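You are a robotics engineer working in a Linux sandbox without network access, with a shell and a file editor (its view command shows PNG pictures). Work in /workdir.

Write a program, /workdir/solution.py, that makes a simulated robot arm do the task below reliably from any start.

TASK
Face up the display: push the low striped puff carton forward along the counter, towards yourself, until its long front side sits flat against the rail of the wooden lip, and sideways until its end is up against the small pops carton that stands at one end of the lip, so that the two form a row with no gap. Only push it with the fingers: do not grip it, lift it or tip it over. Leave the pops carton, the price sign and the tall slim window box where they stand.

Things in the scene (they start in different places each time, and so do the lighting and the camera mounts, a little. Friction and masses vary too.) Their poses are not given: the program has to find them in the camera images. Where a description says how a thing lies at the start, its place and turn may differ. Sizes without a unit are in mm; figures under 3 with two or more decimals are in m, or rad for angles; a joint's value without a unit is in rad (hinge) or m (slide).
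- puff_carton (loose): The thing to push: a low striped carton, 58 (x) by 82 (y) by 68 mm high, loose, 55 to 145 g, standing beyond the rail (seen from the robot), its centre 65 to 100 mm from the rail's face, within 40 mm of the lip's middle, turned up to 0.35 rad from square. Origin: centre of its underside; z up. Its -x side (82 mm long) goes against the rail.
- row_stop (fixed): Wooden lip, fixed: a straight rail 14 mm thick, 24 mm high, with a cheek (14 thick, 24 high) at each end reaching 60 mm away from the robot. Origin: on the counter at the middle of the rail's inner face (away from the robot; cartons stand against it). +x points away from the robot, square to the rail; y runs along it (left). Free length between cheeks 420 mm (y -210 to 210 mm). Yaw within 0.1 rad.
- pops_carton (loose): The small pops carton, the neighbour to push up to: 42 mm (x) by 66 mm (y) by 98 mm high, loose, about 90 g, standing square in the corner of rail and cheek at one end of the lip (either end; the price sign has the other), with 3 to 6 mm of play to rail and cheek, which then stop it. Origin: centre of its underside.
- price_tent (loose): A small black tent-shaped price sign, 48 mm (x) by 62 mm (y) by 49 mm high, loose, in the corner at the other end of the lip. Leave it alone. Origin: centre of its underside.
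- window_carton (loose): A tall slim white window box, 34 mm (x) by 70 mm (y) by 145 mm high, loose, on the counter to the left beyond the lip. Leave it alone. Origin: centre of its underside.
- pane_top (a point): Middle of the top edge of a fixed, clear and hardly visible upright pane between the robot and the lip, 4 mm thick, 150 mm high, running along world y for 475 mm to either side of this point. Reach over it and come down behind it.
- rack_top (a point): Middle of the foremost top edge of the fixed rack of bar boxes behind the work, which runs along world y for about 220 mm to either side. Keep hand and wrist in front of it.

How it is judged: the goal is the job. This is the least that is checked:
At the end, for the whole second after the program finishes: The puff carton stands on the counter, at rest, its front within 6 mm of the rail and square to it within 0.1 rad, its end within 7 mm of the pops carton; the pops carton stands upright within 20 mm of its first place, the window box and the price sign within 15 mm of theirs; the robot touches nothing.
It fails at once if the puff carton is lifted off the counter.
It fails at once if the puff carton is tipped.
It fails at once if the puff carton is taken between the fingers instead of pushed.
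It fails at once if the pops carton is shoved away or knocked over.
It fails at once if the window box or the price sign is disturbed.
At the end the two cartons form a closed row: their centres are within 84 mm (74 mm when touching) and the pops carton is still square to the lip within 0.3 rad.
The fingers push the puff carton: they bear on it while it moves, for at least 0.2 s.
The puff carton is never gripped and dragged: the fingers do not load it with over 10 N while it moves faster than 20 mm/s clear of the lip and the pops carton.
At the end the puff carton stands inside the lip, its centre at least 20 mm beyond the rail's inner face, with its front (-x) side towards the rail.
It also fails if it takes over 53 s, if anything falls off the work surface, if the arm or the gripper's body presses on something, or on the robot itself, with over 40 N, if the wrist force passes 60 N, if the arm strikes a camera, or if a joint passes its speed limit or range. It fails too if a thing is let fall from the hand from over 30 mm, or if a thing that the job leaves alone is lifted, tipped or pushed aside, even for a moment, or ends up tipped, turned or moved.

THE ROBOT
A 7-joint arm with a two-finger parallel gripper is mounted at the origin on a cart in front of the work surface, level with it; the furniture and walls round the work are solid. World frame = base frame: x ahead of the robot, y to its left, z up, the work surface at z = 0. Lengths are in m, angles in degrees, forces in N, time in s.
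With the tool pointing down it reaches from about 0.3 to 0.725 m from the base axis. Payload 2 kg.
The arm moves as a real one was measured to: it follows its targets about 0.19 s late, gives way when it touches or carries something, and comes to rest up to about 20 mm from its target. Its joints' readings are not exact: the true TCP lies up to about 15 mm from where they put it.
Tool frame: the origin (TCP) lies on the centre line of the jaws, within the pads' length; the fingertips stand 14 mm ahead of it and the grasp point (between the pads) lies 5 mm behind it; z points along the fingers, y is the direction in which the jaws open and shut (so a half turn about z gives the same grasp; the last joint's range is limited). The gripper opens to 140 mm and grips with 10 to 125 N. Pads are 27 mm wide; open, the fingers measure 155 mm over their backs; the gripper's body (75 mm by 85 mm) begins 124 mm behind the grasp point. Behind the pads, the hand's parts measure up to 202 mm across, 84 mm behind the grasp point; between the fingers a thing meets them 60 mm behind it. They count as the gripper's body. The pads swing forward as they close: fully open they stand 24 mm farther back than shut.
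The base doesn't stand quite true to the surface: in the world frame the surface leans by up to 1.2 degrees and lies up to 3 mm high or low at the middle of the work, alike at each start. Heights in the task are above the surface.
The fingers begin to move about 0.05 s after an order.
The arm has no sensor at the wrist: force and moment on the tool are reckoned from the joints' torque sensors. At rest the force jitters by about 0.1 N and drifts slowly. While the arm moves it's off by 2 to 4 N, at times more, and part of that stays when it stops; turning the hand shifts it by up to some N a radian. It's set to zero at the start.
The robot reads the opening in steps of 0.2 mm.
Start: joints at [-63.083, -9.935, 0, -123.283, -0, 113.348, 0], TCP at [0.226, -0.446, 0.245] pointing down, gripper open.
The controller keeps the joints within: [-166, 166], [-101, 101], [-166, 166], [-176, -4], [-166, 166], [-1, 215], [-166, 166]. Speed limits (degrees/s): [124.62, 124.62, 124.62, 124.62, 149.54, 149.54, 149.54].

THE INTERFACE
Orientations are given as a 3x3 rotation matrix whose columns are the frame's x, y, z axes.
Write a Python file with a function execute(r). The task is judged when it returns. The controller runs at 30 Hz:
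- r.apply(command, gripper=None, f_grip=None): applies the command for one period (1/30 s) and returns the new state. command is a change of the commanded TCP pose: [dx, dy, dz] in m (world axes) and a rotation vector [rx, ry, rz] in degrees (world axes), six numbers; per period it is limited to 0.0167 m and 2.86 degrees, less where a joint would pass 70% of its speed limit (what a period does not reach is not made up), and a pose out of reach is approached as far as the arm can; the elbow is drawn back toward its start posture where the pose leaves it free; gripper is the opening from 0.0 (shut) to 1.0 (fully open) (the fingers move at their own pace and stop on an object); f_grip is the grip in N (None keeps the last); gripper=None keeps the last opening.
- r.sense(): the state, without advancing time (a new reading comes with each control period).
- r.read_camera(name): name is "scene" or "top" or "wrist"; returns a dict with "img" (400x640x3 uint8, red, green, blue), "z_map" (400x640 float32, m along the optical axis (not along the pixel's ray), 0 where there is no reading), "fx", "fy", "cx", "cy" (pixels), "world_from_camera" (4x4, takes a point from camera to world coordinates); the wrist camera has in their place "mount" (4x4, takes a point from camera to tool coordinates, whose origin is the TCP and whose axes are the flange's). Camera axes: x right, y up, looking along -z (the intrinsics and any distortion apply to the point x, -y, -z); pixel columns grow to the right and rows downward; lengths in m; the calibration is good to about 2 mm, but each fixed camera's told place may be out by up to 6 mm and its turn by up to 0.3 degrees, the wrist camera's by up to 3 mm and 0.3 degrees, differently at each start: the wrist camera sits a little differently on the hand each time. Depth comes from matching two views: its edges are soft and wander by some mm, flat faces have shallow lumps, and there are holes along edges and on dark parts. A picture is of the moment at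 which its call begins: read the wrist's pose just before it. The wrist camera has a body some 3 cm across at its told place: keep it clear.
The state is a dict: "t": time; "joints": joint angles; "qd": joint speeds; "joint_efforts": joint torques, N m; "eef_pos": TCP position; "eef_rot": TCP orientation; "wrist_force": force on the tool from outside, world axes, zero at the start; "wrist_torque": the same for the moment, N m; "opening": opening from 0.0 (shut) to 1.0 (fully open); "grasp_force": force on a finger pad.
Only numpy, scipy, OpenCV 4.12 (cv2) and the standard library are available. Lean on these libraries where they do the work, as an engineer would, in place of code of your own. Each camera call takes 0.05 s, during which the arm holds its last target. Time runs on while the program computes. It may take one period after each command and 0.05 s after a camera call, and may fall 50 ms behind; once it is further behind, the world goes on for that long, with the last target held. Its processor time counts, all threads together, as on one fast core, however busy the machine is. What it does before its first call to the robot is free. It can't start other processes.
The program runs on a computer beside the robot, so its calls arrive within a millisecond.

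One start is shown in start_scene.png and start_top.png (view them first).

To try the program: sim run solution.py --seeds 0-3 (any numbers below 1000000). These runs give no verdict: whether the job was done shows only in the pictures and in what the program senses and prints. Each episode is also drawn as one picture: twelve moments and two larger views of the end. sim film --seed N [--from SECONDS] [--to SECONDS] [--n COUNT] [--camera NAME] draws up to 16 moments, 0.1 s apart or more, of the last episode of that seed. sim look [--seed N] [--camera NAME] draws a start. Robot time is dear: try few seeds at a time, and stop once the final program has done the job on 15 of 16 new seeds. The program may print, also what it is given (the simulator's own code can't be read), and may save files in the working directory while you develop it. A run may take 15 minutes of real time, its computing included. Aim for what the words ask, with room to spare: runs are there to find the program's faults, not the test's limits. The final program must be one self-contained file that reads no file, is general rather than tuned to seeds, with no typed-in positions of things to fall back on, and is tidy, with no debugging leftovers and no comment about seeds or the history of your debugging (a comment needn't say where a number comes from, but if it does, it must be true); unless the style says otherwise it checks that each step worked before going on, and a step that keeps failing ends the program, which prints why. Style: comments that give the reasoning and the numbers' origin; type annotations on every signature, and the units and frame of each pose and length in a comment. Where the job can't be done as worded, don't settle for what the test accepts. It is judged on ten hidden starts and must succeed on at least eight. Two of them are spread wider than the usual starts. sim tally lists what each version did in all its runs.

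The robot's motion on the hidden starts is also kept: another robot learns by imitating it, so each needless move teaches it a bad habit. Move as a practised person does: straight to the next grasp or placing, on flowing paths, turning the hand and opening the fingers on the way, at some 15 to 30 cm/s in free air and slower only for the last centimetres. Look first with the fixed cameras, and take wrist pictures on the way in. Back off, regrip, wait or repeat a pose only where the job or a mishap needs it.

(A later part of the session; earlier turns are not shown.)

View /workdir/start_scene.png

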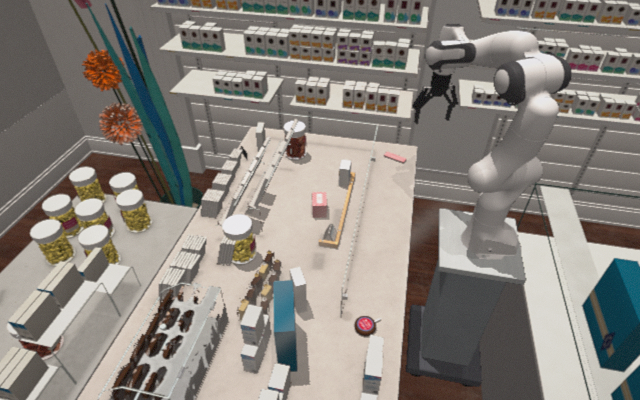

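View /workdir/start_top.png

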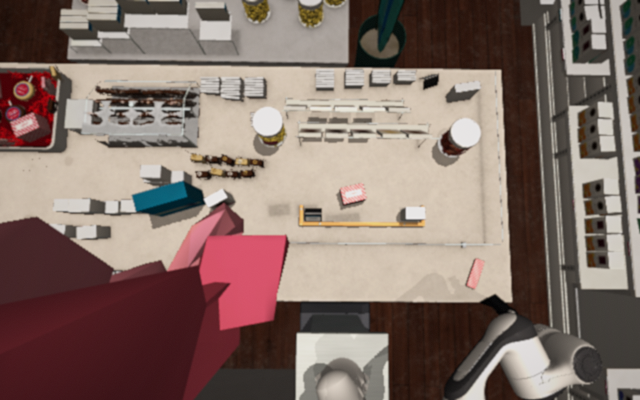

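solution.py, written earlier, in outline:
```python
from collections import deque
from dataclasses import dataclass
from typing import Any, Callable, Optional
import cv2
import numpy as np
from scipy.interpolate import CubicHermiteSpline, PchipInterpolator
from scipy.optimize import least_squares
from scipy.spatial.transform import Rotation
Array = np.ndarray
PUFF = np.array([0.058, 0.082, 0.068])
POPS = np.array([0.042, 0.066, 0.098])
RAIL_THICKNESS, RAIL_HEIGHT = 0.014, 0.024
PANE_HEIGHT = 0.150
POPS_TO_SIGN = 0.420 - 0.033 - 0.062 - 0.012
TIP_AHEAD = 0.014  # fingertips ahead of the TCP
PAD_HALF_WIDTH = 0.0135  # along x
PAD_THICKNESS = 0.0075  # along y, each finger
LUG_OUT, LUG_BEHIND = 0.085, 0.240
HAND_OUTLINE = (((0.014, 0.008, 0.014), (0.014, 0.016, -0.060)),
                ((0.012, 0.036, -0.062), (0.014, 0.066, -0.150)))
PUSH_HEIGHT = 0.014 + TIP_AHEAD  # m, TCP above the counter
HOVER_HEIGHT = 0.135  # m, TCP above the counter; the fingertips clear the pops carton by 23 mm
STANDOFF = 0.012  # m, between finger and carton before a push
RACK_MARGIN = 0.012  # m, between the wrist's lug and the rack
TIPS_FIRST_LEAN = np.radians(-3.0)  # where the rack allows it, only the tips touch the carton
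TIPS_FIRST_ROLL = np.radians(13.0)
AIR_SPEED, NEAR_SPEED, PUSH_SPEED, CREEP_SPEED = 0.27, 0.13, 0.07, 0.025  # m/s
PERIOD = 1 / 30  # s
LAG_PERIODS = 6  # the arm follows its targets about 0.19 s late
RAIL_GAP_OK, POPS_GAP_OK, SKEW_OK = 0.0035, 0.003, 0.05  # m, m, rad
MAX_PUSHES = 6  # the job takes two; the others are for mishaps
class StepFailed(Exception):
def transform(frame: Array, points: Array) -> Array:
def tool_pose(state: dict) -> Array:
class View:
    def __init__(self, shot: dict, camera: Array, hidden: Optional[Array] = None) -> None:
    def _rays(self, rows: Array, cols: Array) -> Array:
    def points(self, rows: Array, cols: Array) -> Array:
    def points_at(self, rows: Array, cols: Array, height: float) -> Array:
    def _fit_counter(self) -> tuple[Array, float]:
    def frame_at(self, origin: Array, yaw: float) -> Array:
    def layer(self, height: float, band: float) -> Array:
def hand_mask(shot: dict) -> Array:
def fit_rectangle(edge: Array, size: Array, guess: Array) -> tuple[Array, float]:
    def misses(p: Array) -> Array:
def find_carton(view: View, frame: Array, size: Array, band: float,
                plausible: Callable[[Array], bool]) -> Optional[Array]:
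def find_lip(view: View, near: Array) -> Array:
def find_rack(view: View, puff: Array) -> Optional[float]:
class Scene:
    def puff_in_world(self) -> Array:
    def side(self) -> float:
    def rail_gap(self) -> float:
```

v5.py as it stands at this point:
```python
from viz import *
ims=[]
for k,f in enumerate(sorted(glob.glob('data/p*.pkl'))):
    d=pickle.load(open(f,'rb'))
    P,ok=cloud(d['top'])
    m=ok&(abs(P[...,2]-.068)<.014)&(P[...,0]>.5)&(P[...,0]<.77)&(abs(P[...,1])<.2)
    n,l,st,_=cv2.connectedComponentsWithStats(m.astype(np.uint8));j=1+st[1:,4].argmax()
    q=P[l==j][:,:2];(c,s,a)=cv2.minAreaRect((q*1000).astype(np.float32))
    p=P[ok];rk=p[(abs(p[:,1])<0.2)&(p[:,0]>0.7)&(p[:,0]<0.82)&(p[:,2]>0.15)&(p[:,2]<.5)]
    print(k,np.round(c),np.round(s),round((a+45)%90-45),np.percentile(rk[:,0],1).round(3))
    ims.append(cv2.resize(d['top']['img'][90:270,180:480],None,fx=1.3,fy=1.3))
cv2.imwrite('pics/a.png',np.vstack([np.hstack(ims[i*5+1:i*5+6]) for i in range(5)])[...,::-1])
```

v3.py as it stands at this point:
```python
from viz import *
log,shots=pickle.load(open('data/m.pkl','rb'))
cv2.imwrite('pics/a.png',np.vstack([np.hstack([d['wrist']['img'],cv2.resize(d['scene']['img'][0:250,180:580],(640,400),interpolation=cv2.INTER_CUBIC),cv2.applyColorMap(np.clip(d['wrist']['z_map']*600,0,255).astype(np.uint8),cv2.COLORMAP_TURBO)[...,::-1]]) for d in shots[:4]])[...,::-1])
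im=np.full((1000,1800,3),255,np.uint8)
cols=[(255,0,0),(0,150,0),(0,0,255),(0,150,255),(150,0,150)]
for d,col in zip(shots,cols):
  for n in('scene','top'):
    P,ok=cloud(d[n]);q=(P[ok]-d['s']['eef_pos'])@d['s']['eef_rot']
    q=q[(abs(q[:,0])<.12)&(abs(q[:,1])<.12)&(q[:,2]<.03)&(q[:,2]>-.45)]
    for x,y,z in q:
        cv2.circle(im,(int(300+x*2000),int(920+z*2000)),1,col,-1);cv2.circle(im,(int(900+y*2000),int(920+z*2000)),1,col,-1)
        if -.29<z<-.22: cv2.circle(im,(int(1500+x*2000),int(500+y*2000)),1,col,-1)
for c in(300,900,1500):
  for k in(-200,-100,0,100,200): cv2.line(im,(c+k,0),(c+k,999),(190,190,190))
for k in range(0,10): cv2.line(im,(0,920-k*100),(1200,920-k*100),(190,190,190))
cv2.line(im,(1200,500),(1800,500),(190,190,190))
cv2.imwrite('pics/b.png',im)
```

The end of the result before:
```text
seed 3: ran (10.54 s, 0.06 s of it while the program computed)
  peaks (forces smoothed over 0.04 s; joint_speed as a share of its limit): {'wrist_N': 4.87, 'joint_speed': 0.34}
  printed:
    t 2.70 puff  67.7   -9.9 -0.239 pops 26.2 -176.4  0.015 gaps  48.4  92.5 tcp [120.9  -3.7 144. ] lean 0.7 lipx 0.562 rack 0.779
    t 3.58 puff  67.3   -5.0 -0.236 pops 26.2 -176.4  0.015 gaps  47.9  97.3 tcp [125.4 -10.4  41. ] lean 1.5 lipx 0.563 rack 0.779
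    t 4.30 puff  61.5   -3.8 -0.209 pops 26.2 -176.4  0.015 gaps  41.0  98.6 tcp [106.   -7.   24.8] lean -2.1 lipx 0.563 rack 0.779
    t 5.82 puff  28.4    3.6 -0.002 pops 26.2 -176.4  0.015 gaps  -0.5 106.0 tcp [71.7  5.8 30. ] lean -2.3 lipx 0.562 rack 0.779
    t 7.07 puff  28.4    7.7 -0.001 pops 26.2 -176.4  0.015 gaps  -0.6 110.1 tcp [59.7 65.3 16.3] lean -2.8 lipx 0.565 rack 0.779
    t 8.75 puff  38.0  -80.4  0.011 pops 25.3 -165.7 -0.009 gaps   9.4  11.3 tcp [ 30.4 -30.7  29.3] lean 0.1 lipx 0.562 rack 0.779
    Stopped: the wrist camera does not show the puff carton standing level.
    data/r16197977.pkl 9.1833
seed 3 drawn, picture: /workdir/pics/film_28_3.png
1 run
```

```bash
cd /workdir; cat > pl.py <<'E'
import pickle,sys,glob,os,numpy as np,cv2
from solution import *
f=sys.argv[1] if len(sys.argv)>1 else max(glob.glob('data/r*.pkl'),key=os.path.getmtime)
log,shots=pickle.load(open(f,'rb'))
t=np.array([l[0]['t'] for l in log]);P=np.array([hand_pose(l[0]) for l in log]);A=np.array([l[1] for l in log]);T=np.array([l[2] for l in log]);F=np.array([l[0]['wrist_force'] for l in log]);D=np.array([l[3] for l in log])
W=1800;im=np.full((1200,W,3),255,np.uint8);cols=[(0,0,255),(0,160,0),(255,0,0)]
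def pl(row,Y,sc,name):
    y0=100+row*200;cv2.line(im,(0,y0),(W,y0),(150,150,150));cv2.line(im,(0,y0+100),(W,y0+100),(0,0,0));cv2.putText(im,f'{name} +-{sc}',(5,y0-80),0,.6,(0,0,0))
    for k in range(3): cv2.polylines(im,[np.c_[t/t[-1]*W,y0-Y[:,k]/sc*100].astype(np.int32)],False,cols[k],1)
pl(0,np.gradient(A[:,:3],t,axis=0),.3,'aim vel');pl(1,np.gradient(P[:,:3],t,axis=0),.3,'vel');pl(2,(P-D)[:,:3],.02,'err');pl(3,T[:,:3],.02,'trim');pl(4,F,10,'F');pl(5,np.degrees(P-D)[:,3:],3,'roterr')
for s in range(int(t[-1])+1): cv2.line(im,(int(s/t[-1]*W),0),(int(s/t[-1]*W),1200),(220,220,220));cv2.putText(im,str(s),(int(s/t[-1]*W),1195),0,.6,(0,0,0))
for s in shots: cv2.line(im,(int(s[0]/t[-1]*W),0),(int(s[0]/t[-1]*W),1200),(255,0,255))
cv2.imwrite('pics/a.png',im)
ims=[]
for tt,shot,tool,sc,new in shots:
    v=View(shot,tool@shot['mount'],hand_mask(shot));i=shot['img'][...,::-1].copy()
    for h,c in((PUFF[2],(0,255,0)),(POPS[2],(255,0,0)),(RAIL_HEIGHT,(0,0,255))):
        cv2.drawContours(i,cv2.findContours(v.layer(h,.005),cv2.RETR_LIST,cv2.CHAIN_APPROX_NONE)[0],-1,c,1)
    cv2.putText(i,f'{tt:.2f}',(5,20),0,.7,(0,255,255),2);ims.append(i)
while len(ims)%3: ims.append(ims[0]*0)
cv2.imwrite('pics/b.png',np.vstack([np.hstack(ims[i:i+3]) for i in range(0,len(ims),3)]))
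E
python3 pl.py
```

View /workdir/pics/a.png

View /workdir/pics/b.png

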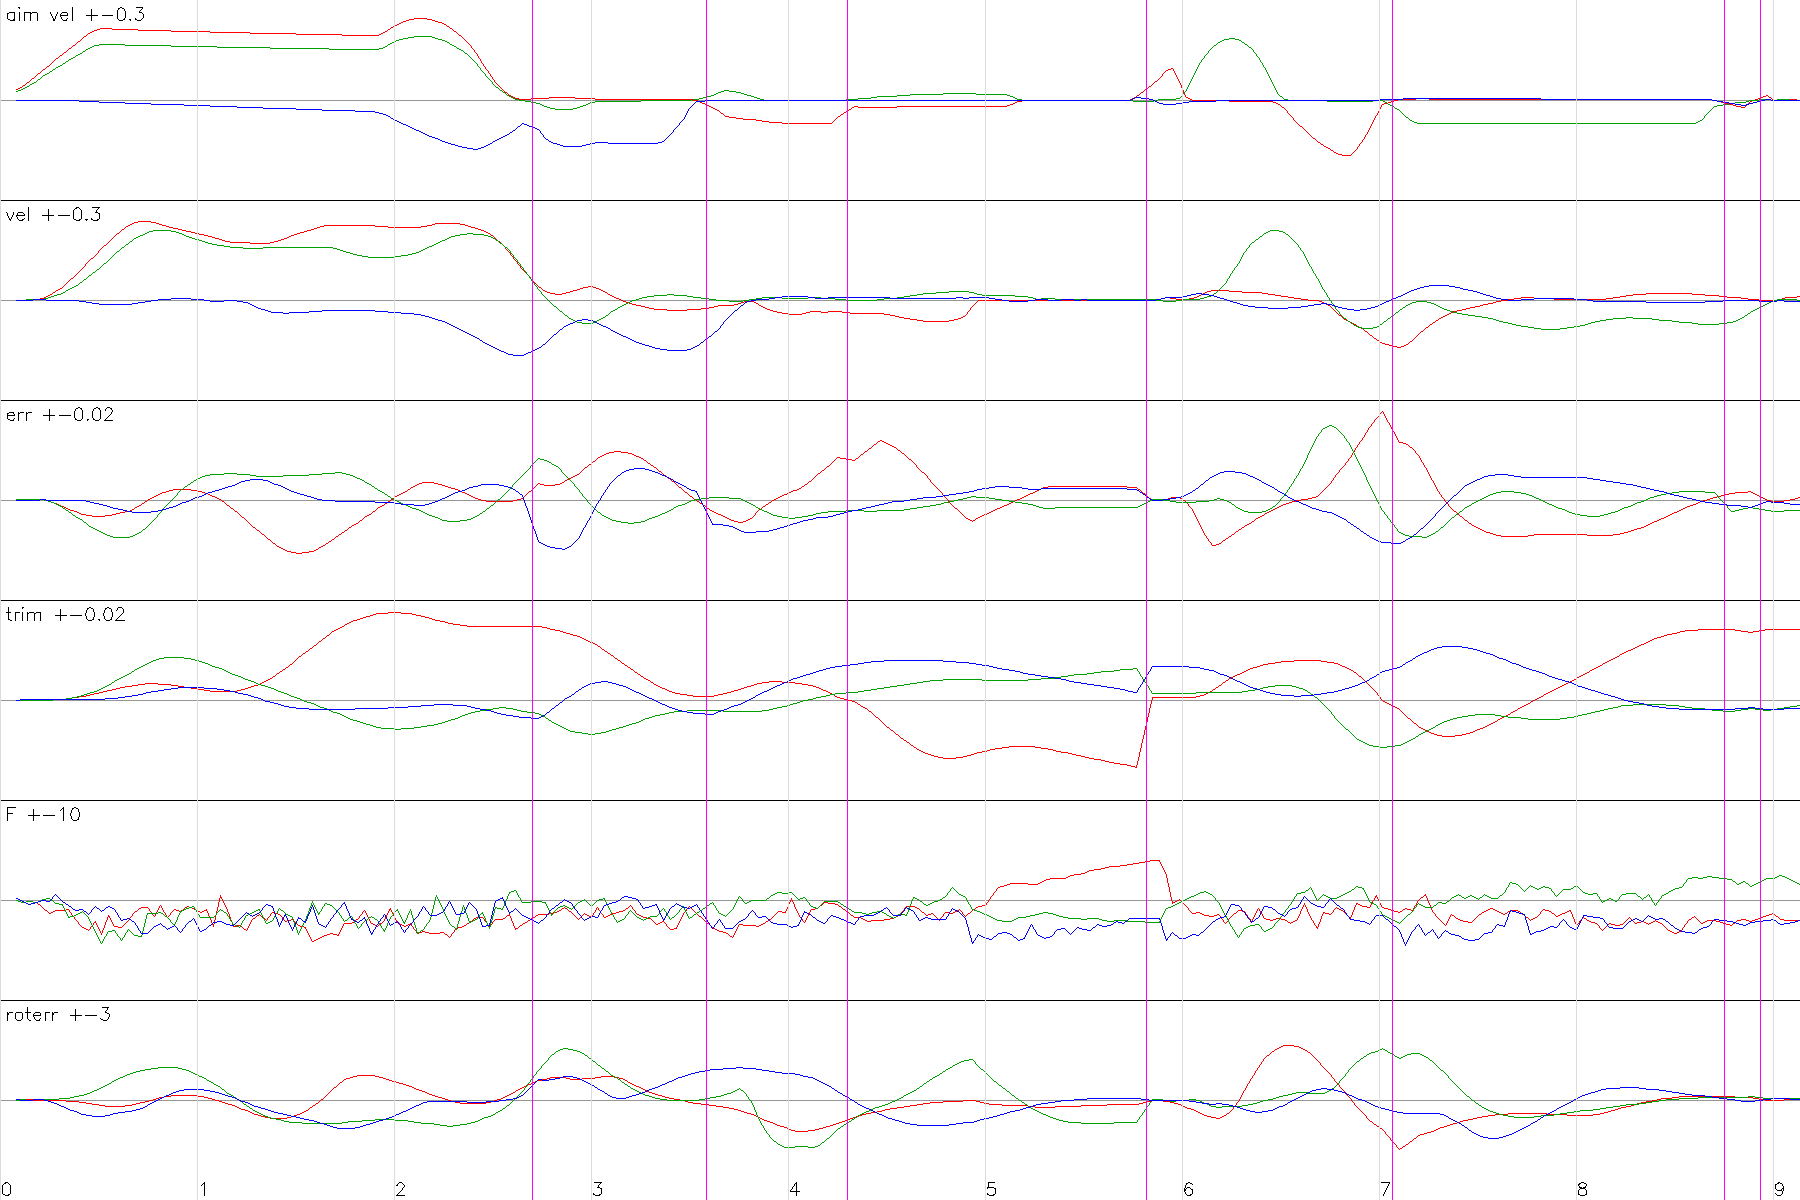

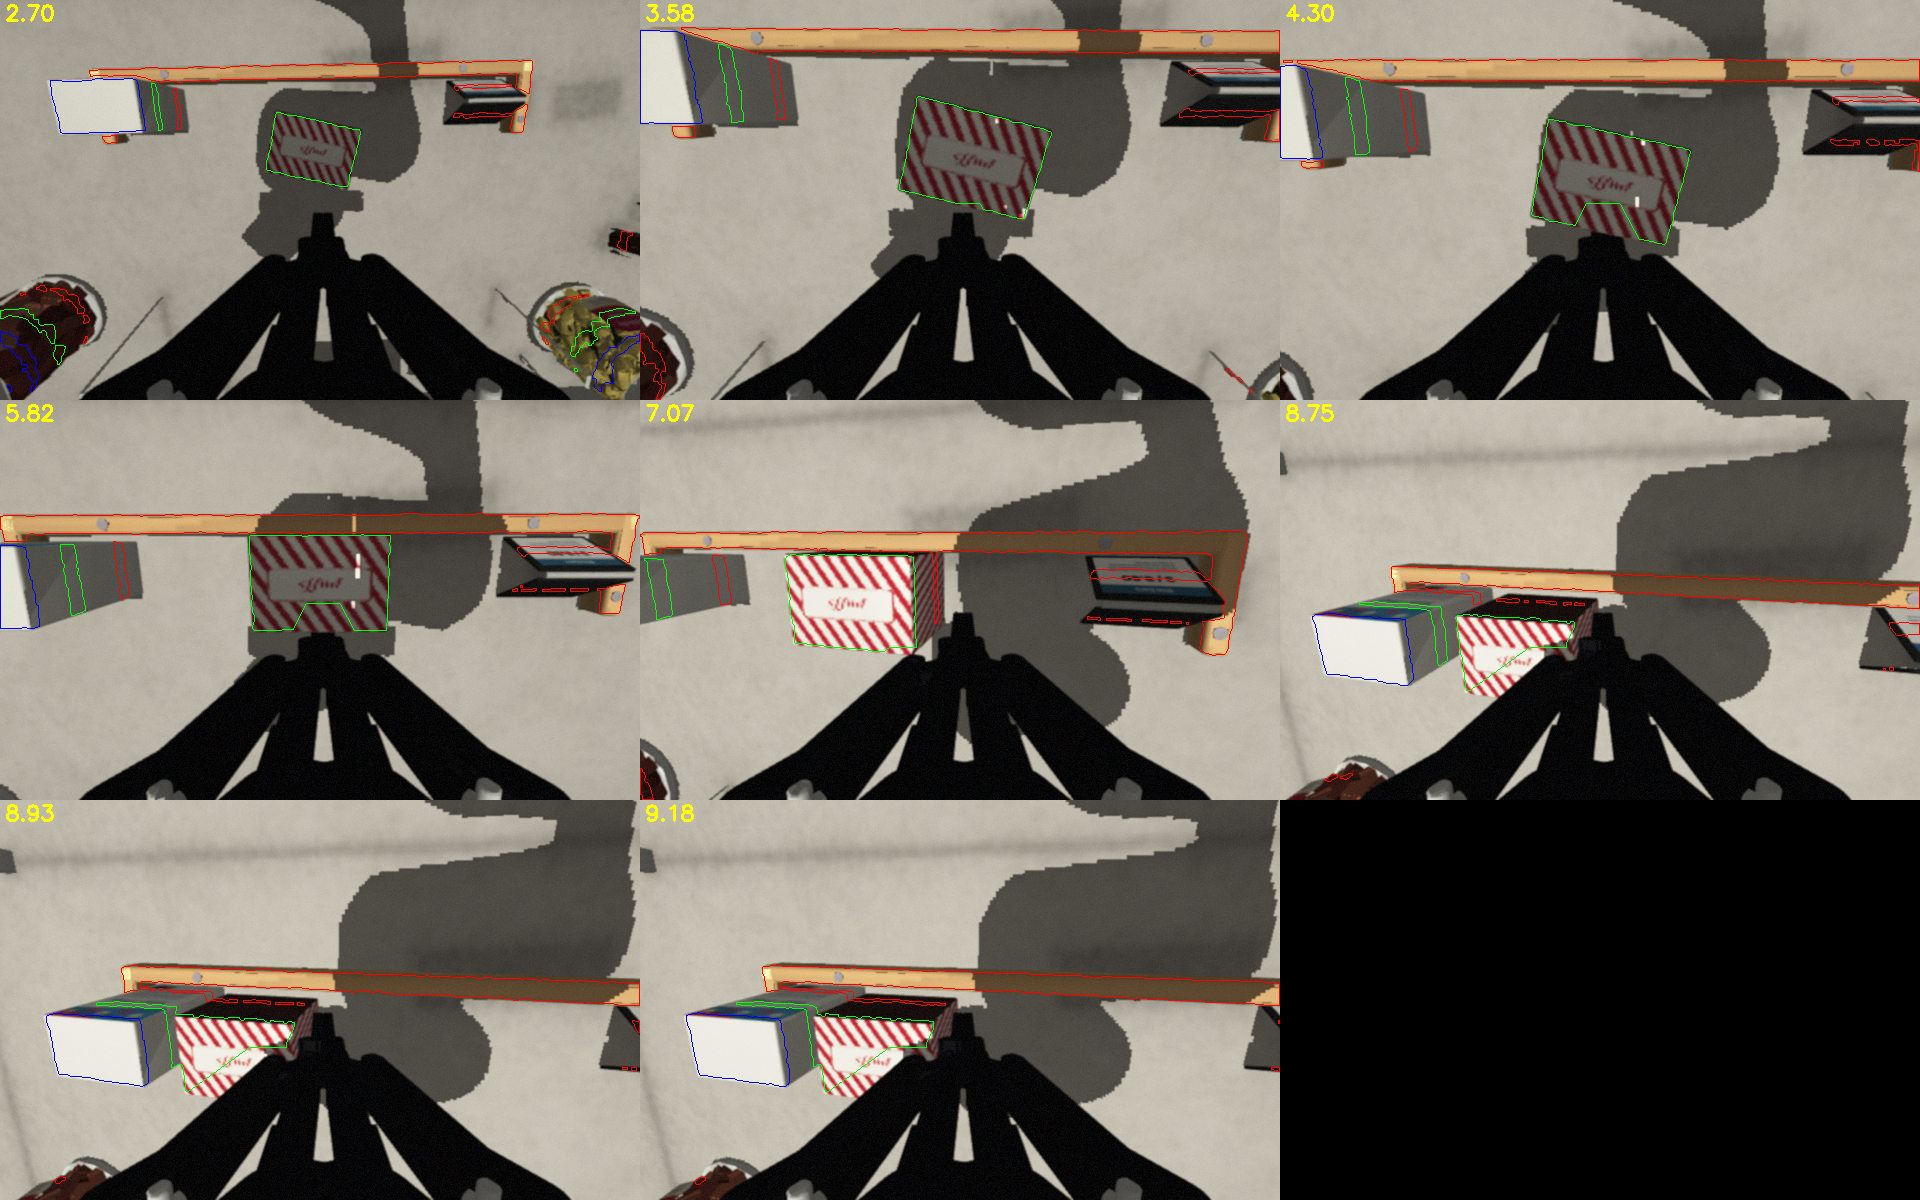

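```bash
cd /workdir; cat > idn.py <<'E'
import pickle,glob,numpy as np
from solution import *
np.set_printoptions(precision=3,suppress=True,linewidth=170)
log,_=pickle.load(open('data/m.pkl','rb'))
S=np.array([np.r_[p,(Rotation.from_matrix(R)*DOWN.inv()).as_rotvec()] for p,R,s in log]);st=[l[2] for l in log]
sets=[(S[:150],st[:150])]
log,_=pickle.load(open(glob.glob('data/r*.pkl')[0],'rb'))
sets.append((np.array([l[1]+l[2] for l in log]),[l[0] for l in log]))
for d in (0,.033,.066,.1,.133):
  X=[];Y=[]
  for S,st in sets:
    t=np.array([s['t'] for s in st]);P=np.array([hand_pose(s) for s in st]);qd=np.array([s['qd'] for s in st])
    V=np.gradient(P,t,axis=0);A=np.gradient(V,t,axis=0)
    Sd=np.array([np.interp(t-d,t-1/60,S[:,k]) for k in range(6)]).T
    m=(t>2)&~((t>4.8)&(t<6)&(len(t)>200))
    X.append(np.c_[V,A,np.tanh(qd/1.),np.ones(len(t))][m]);Y.append((Sd-P)[m])
  X=np.vstack(X);Y=np.vstack(Y);C=np.linalg.lstsq(X,Y,rcond=None)[0]
  print(d,(Y-X@C).std(0)*1000,'lag',np.diag(C[:6]),'m',np.diag(C[6:12]))
  if d==.033: print(C[12:].T*1000)
s=sets[0]
for i in range(0,12): print(s[1][i]['t'].__round__(3),(s[0][i]-s[0][0])[:3]*1000,(s[1][i]['eef_pos']-s[1][0]['eef_pos'])*1000,s[1][i]['qd'])
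E
python3 idn.py
```

```text
0 [2.745 1.34  1.217 3.546 5.881 5.69 ] lag [0.196 0.094 0.174 0.171 0.188 0.177] m [0.026 0.021 0.023 0.015 0.006 0.009]
0.033 [2.396 0.976 0.969 3.127 5.31  4.789] lag [0.185 0.093 0.155 0.145 0.171 0.153] m [0.023 0.017 0.018 0.012 0.003 0.006]
[[ -0.667   2.265   2.523   5.095  -1.077   4.309  -2.04    4.449]
 [  1.431   0.497   1.774  -1.528   1.441  -1.139   3.044   0.366]
 [ -0.922  -3.248  -0.09   -0.138  -0.519  -0.741   1.85    4.024]
 [ -8.684  -4.11    7.737   1.336   4.186  -1.425   1.967   6.805]
 [ -1.471   3.893  -5.83   -6.63    0.645 -13.764   2.995  -4.542]
 [ -1.44   -4.434   5.297  -0.48   -2.06   -0.602 -14.35    3.384]]
0.066 [2.14  0.858 0.888 2.977 4.936 4.175] lag [0.17  0.087 0.133 0.117 0.151 0.128] m [0.019 0.013 0.015 0.009 0.    0.003]
0.1 [1.987 0.938 0.928 2.993 4.745 3.848] lag [0.148 0.075 0.106 0.087 0.129 0.1  ] m [ 0.015  0.01   0.011  0.007 -0.002  0.001]
0.133 [1.939 1.067 1.007 3.068 4.72  3.722] lag [0.124 0.059 0.079 0.057 0.106 0.074] m [ 0.011  0.007  0.008  0.004 -0.005 -0.001]
0.033 [0. 0. 0.] [0. 0. 0.] [-0.008 -0.01   0.039  0.029  0.037  0.001  0.007]
0.067 [ 0.555  0.697 -0.   ] [ 0.006 -0.001  0.004] [ 0.009 -0.022 -0.037  0.02  -0.014 -0.155 -0.037]
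0.1 [ 1.468  1.843 -0.   ] [0.003 0.001 0.001] [-0.039  0.04   0.024 -0.003  0.042 -0.077  0.038]
0.133 [ 2.728  3.425 -0.   ] [0.003 0.    0.001] [-0.012 -0.028  0.012  0.057  0.056  0.07   0.034]
0.167 [ 4.326  5.431 -0.001] [0.018 0.007 0.004] [ 0.031  0.085  0.09  -0.072 -0.032 -0.056 -0.009]
0.2 [ 6.251  7.848 -0.001] [0.115 0.055 0.004] [ 0.095 -0.023  0.588 -0.043  0.008  0.077 -0.005]
0.233 [ 8.493 10.663 -0.001] [ 0.405  0.207 -0.001] [ 0.48   0.07   1.205 -0.079 -0.023 -0.096 -0.014]
0.267 [11.043 13.865 -0.002] [ 0.99   0.533 -0.028] [ 1.208  0.01   1.861 -0.264  0.011 -0.045 -0.004]
0.3 [13.89  17.439 -0.002] [ 1.937  1.122 -0.132] [ 2.079 -0.048  2.692 -0.579  0.038 -0.006 -0.032]
0.333 [17.024 21.374 -0.003] [ 3.301  2.034 -0.342] [ 3.156 -0.003  3.528 -1.008  0.038 -0.03  -0.052]
0.367 [20.436 25.657 -0.003] [ 5.113  3.308 -0.667] [ 4.331 -0.065  4.502 -1.474 -0.015 -0.064  0.001]
0.4 [24.114 30.275 -0.004] [ 7.362  4.996 -1.097] [ 5.45  -0.541  5.405 -2.389  0.003  0.061 -0.035]
```

```bash
cd /workdir; cat > probe3.py <<'E'
import numpy as np, pickle
from scipy.spatial.transform import Rotation as Ro
DOWN=Ro.from_euler('x',np.pi)
def execute(r):
    s=r.sense(); cur=np.r_[s['eef_pos'],(Ro.from_matrix(s['eef_rot'])*DOWN.inv()).as_rotvec()]; log=[]
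    def go(p1,T,hold=0):
        nonlocal cur
        n=int(T*30);p0=cur.copy()
        for i in range(1,n+1+hold):
            u=min(1,i/n);u=u*u*(3-2*u);pn=p0+(np.array(p1)-p0)*u
            s=r.apply(np.r_[pn[:3]-cur[:3],(Ro.from_rotvec(pn[3:])*Ro.from_rotvec(cur[3:]).inv()).as_rotvec(degrees=True)],gripper=0)
            cur=pn;log.append((pn,s))
    go([.55,-.05,.23,0,0,0],2.2)
    c=np.array([.63,0,.165,0,0,0]);go(c,.8)
    g=np.random.default_rng(0)
    for k in range(40):
        p=cur.copy();m=g.random(6)<.5
        p[m]=(c+g.uniform(-1,1,6)*[.035,.04,.02,.12,.08,.06])[m]
        go(p,g.uniform(.25,.7),int(g.integers(0,6)))
    pickle.dump(log,open('data/id.pkl','wb'))
E
sim run probe3.py --seeds 4; cat > idn.py <<'E'
import pickle,glob,numpy as np
from solution import *
np.set_printoptions(precision=3,suppress=True,linewidth=170)
log=pickle.load(open('data/id.pkl','rb'))[95:]
S=np.array([l[0] for l in log]);st=[l[1] for l in log]
t=np.array([s['t'] for s in st]);P=np.array([hand_pose(s) for s in st]);qd=np.array([s['qd'] for s in st])
V=np.gradient(P,t,axis=0);A=np.gradient(V,t,axis=0)
for eps in(.3,1,3):
 for d in (0,.033,.066,.1,.133):
  Sd=np.array([np.interp(t-d,t-1/60,S[:,k]) for k in range(6)]).T
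  X=np.c_[V,A,np.tanh(qd/eps),np.ones(len(t))];Y=Sd-P
  C=np.linalg.lstsq(X,Y,rcond=None)[0]
  print(eps,d,(Y-X@C).std(0)*1000,'lag',np.diag(C[:6]),'m',np.diag(C[6:12]))
  if d==.066 and eps==1: print(C[:6].T,C[6:12].T,C[12:].T*1000,sep='\n')
print(np.linalg.lstsq(V,np.radians(qd),rcond=None)[0].T)
E
python3 idn.py
```

```text
seed 4: ran (26.63 s)
  peaks (forces smoothed over 0.04 s; joint_speed as a share of its limit): {'wrist_N': 2.7, 'joint_speed': 0.3}
seed 4 drawn, picture: /workdir/pics/film_29_4.png
1 run
0.3 0 [2.524 2.842 1.806 8.812 7.087 6.82 ] lag [0.194 0.102 0.145 0.157 0.17  0.174] m [0.025 0.018 0.021 0.016 0.011 0.013]
0.3 0.033 [2.122 2.157 1.298 7.481 6.148 5.969] lag [0.191 0.101 0.139 0.147 0.153 0.159] m [0.021 0.015 0.018 0.011 0.008 0.009]
0.3 0.066 [1.931 1.82  0.974 6.967 5.694 5.501] lag [0.183 0.094 0.129 0.131 0.132 0.138] m [0.016 0.012 0.014 0.006 0.004 0.004]
0.3 0.1 [1.917 1.824 0.892 6.987 5.614 5.383] lag [0.169 0.081 0.113 0.105 0.105 0.109] m [0.01  0.009 0.01  0.002 0.    0.   ]
0.3 0.133 [1.983 1.984 0.972 7.194 5.745 5.545] lag [0.147 0.061 0.093 0.073 0.073 0.076] m [ 0.005  0.005  0.007 -0.002 -0.003 -0.003]
1 0 [2.584 2.932 1.827 9.09  7.476 7.141] lag [0.188 0.094 0.137 0.142 0.163 0.165] m [0.024 0.018 0.021 0.016 0.012 0.014]
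1 0.033 [2.175 2.262 1.322 7.798 6.602 6.335] lag [0.186 0.095 0.132 0.134 0.146 0.151] m [0.02  0.015 0.018 0.011 0.008 0.009]
1 0.066 [1.967 1.924 0.996 7.281 6.189 5.889] lag [0.179 0.089 0.123 0.118 0.124 0.13 ] m [0.016 0.012 0.014 0.007 0.004 0.005]
[[ 0.179 -0.002  0.     0.005  0.025  0.001]
 [ 0.019  0.089 -0.019  0.008  0.01   0.003]
 [ 0.002  0.003  0.123 -0.001 -0.003  0.   ]
 [ 0.062 -0.032 -0.024  0.118  0.04   0.003]
 [ 0.035 -0.015  0.015  0.001  0.124  0.003]
 [ 0.001 -0.043  0.036  0.006  0.005  0.13 ]]
[[ 0.016 -0.     0.001 -0.     0.004 -0.   ]
 [ 0.001  0.012  0.    -0.002  0.     0.001]
 [-0.005  0.     0.014  0.    -0.001 -0.   ]
 [ 0.004 -0.008 -0.001  0.007  0.002  0.002]
 [-0.001 -0.001 -0.009 -0.     0.004  0.   ]
 [ 0.001  0.004 -0.005 -0.     0.     0.005]]
[[  0.663   3.232  -0.113   2.831   0.631   3.571  -0.273   0.334]
 [  1.593  -1.436   2.873   1.477   3.519   0.77    0.849   2.478]
 [ -0.202  -3.201  -0.196   1.404  -0.247  -0.487  -0.094   3.109]
 [ -2.469  -3.858   6.629   3.981  16.241   1.417  -2.657   6.303]
 [  0.081   0.242  -1.227   1.294   0.065 -12.72    3.67   -3.975]
 [  1.44    0.203   4.33    0.485  -3.786   0.936 -14.128   1.573]]
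1 0.1 [1.928 1.903 0.906 7.263 6.118 5.761] lag [0.166 0.077 0.108 0.094 0.096 0.102] m [0.01  0.008 0.01  0.002 0.001 0.001]
1 0.133 [1.973 2.038 0.978 7.426 6.229 5.886] lag [0.145 0.058 0.088 0.062 0.063 0.068] m [ 0.005  0.005  0.007 -0.002 -0.003 -0.002]
3 0 [2.802 3.155 1.921 9.694 8.085 7.584] lag [0.168 0.084 0.13  0.11  0.15  0.144] m [0.024 0.018 0.021 0.017 0.012 0.014]
3 0.033 [2.416 2.495 1.434 8.43  7.265 6.814] lag [0.17  0.086 0.125 0.105 0.133 0.133] m [0.02  0.015 0.018 0.012 0.008 0.01 ]
3 0.066 [2.213 2.159 1.121 7.892 6.883 6.397] lag [0.166 0.082 0.117 0.092 0.111 0.114] m [0.015 0.012 0.014 0.007 0.005 0.005]
3 0.1 [2.158 2.125 1.02  7.823 6.814 6.286] lag [0.156 0.071 0.103 0.069 0.081 0.087] m [0.01  0.009 0.01  0.002 0.001 0.001]
3 0.133 [2.173 2.249 1.066 7.949 6.909 6.411] lag [0.138 0.052 0.084 0.038 0.046 0.052] m [ 0.005  0.005  0.006 -0.001 -0.002 -0.002]
[[ 0.25   1.174  0.036 -0.532  0.069 -0.065]
 [ 2.984 -0.109 -0.938 -0.009  0.964  0.029]
 [-0.152  0.437 -0.003  0.095 -0.043  0.104]
 [ 4.375 -0.213  1.327 -0.04   1.631  0.045]
 [-0.181 -0.079 -0.124  1.051 -0.12  -0.072]
 [-1.366  0.193 -2.216  0.033 -1.677 -0.029]
 [ 0.21   1.598  0.23  -0.925  0.14  -0.928]]
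```

```bash
cd /workdir; cat > sur.py <<'E'
import pickle,glob,numpy as np
from solution import *
from scipy.optimize import least_squares
np.set_printoptions(precision=3,suppress=True,linewidth=170)
DH=[(0,.333,0),(0,0,-1),(0,.316,1),(.0825,0,1),(-.0825,.384,-1),(0,0,1),(.088,0,1)]
def fk(q,L=.107+.23):
    T=np.eye(4);Ts=[]
    for (a,d,al),t in zip(DH,q):
        ca,sa=np.cos(al*np.pi/2),np.sin(al*np.pi/2);c,s=np.cos(t),np.sin(t)
        T=T@np.array([[c,-s,0,a],[s*ca,c*ca,-sa,-d*sa],[s*sa,c*sa,ca,d*ca],[0,0,0,1]]);Ts.append(T)
    p=T[:3,3]+L*T[:3,2]
    return p,np.array([np.r_[np.cross(T[:3,2],p-T[:3,3]),T[:3,2]] for T in Ts]).T,Ts
log=pickle.load(open('data/id.pkl','rb'))[95:]
S=np.array([l[0] for l in log]);st=[l[1] for l in log]
t=np.array([s['t'] for s in st]);P=np.array([hand_pose(s) for s in st]);Q=np.radians([s['joints'] for s in st])
if __name__=='__main__':
  print(fk(Q[0])[0],P[0])
  qd=np.radians([s['qd'] for s in st]);V=np.gradient(P,t,axis=0);A=np.gradient(V,t,axis=0)
  q=Q.mean(0);J=fk(q)[1];Jf=fk(q,.107)[1]
  K=Jf.T@np.diag([750]*3+[15]*3)@Jf+np.diag([40,30,50,25,35,25,10])
  print(J@np.linalg.inv(K)*1000);print(np.linalg.pinv(J))
  D=Jf.T@np.diag([37]*3+[2]*3)@Jf+np.diag([4,6,5,5,3,2,1])
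  print(J@np.linalg.inv(K)@D@np.linalg.pinv(J))
E
python3 sur.py
```

```text
[0.617 0.004 0.161] [0.617 0.004 0.161 0.017 0.015 0.012]
[[  0.06    1.557   0.043   1.959   0.204   5.442   0.001]
 [  0.419   0.068   1.349   0.041   4.25   -0.259  -0.161]
 [ -0.063  -1.4     0.049   0.788   0.3    -0.774  -0.012]
 [ -3.143   0.468   2.383   0.5    17.748  -1.223  -6.322]
 [  0.002   1.556  -0.14    2.508  -0.597 -19.748   2.903]
 [  0.657   0.124   0.963   0.324  -4.911  -1.378 -37.573]]
[[ 0.128  1.077 -0.02  -0.547  0.045 -0.087]
 [ 3.046 -0.081 -0.928  0.05   0.955  0.068]
 [-0.023  0.543  0.003  0.104 -0.026  0.11 ]
 [ 4.469 -0.158  1.298  0.036  1.615  0.112]
 [-0.221 -0.138 -0.012  1.076 -0.127 -0.072]
 [-1.416  0.182 -2.222 -0.07  -1.654 -0.113]
 [ 0.232  1.655  0.119 -0.968  0.168 -0.945]]
[[ 0.098 -0.001 -0.006  0.001  0.004  0.   ]
 [ 0.001  0.051  0.     0.011  0.    -0.   ]
 [-0.005 -0.     0.06   0.001 -0.002 -0.   ]
 [ 0.01  -0.013  0.002  0.102  0.003 -0.001]
 [ 0.086 -0.002  0.04   0.     0.121  0.   ]
 [ 0.006 -0.028  0.001  0.007  0.     0.121]]
```

```bash
cd /workdir; cat > sur2.py <<'E'
from sur import *
q=Q.mean(0);_,J,Ts=fk(q);Jf=fk(q,.107)[1];Ji=np.linalg.pinv(J)
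K0=Jf.T@np.diag([750]*3+[15]*3)@Jf+np.diag([40,30,50,25,35,25,10])
D0=Jf.T@np.diag([37]*3+[2]*3)@Jf+np.diag([4,6,5,5,3,2,1])
ms=[4.97,.647,3.229,3.588,1.226,1.667,1.9];cs=[(0,0,-.05),(0,-.03,0),(.028,.039,-.067),(-.053,.104,.027),(-.012,.041,-.038),(.06,-.014,-.01),(0,0,.13)];In=[.02,.02,.03,.025,.025,.004,.006]
M0=np.zeros((7,7))
for i in range(7):
    p=Ts[i][:3,:3]@cs[i]+Ts[i][:3,3];Jv=np.zeros((3,7));Jw=np.zeros((3,7))
    for j in range(i+1): Jw[:,j]=Ts[j][:3,2];Jv[:,j]=np.cross(Jw[:,j],p-Ts[j][:3,3])
    M0+=ms[i]*Jv.T@Jv+In[i]*Jw.T@Jw
h=1/120
class Plant:
    def __init__(s,p,x0):
        s.f=p[:7];s.M=M0*p[7]+np.eye(7)*p[8];s.D=D0*p[9]+np.diag(s.f)*p[10];s.delay=p[11];s.tau=p[12];s.x0=x0
        s.q=np.zeros(7);s.v=np.zeros(7);s.us=[np.zeros(7)]*40;s.uf=np.zeros(7);s.b=p[13:19]
    def run(s,u,n=4):
        for _ in range(n):
            s.us.append(Ji@(u-s.x0-s.b));k=s.delay/h;i=int(k);d=s.us[-1-i]*(1-k+i)+s.us[-2-i]*(k-i)
            s.uf=s.uf+(d-s.uf)*h/(h+s.tau);v=s.v
            for _ in range(3): v=np.linalg.solve(s.M+h*(s.D+np.diag(s.f/np.sqrt(v*v+.002**2)))+h*h*K0,s.M@s.v+h*K0@(s.uf-s.q))
            s.v=v;s.q=s.q+h*v
        return s.x0+J@s.q
if __name__=='__main__':
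    def res(p):
        pl=Plant(p,P[0]);return ((np.array([pl.run(u) for u in S])-P)[20:]*[1,1,1,.2,.2,.2]).ravel()
    p=np.r_[1.5,2.1,1.5,1.5,.85,.65,.38,1,.1,1,.3,.05,.02,np.zeros(6)]
    f=least_squares(res,p,x_scale=np.r_[[1]*11,.05,.05,[.01]*6],diff_step=None,max_nfev=12,bounds=(np.r_[[0]*13,[-1]*6],np.r_[[9]*11,.2,.2,[1]*6]))
    print(f.x,f.fun.reshape(-1,6).std(0)*1000);np.save('data/plant.npy',f.x)
E
OMP_NUM_THREADS=1 python3 sur2.py
```

```text
[ 1.897  1.992  1.899  1.491  0.665  0.45   0.33   1.72   0.     1.211  0.     0.033  0.066  0.     0.002  0.003  0.004 -0.003  0.   ] [1.319 1.442 0.764 0.99  1.242 0.647]
```

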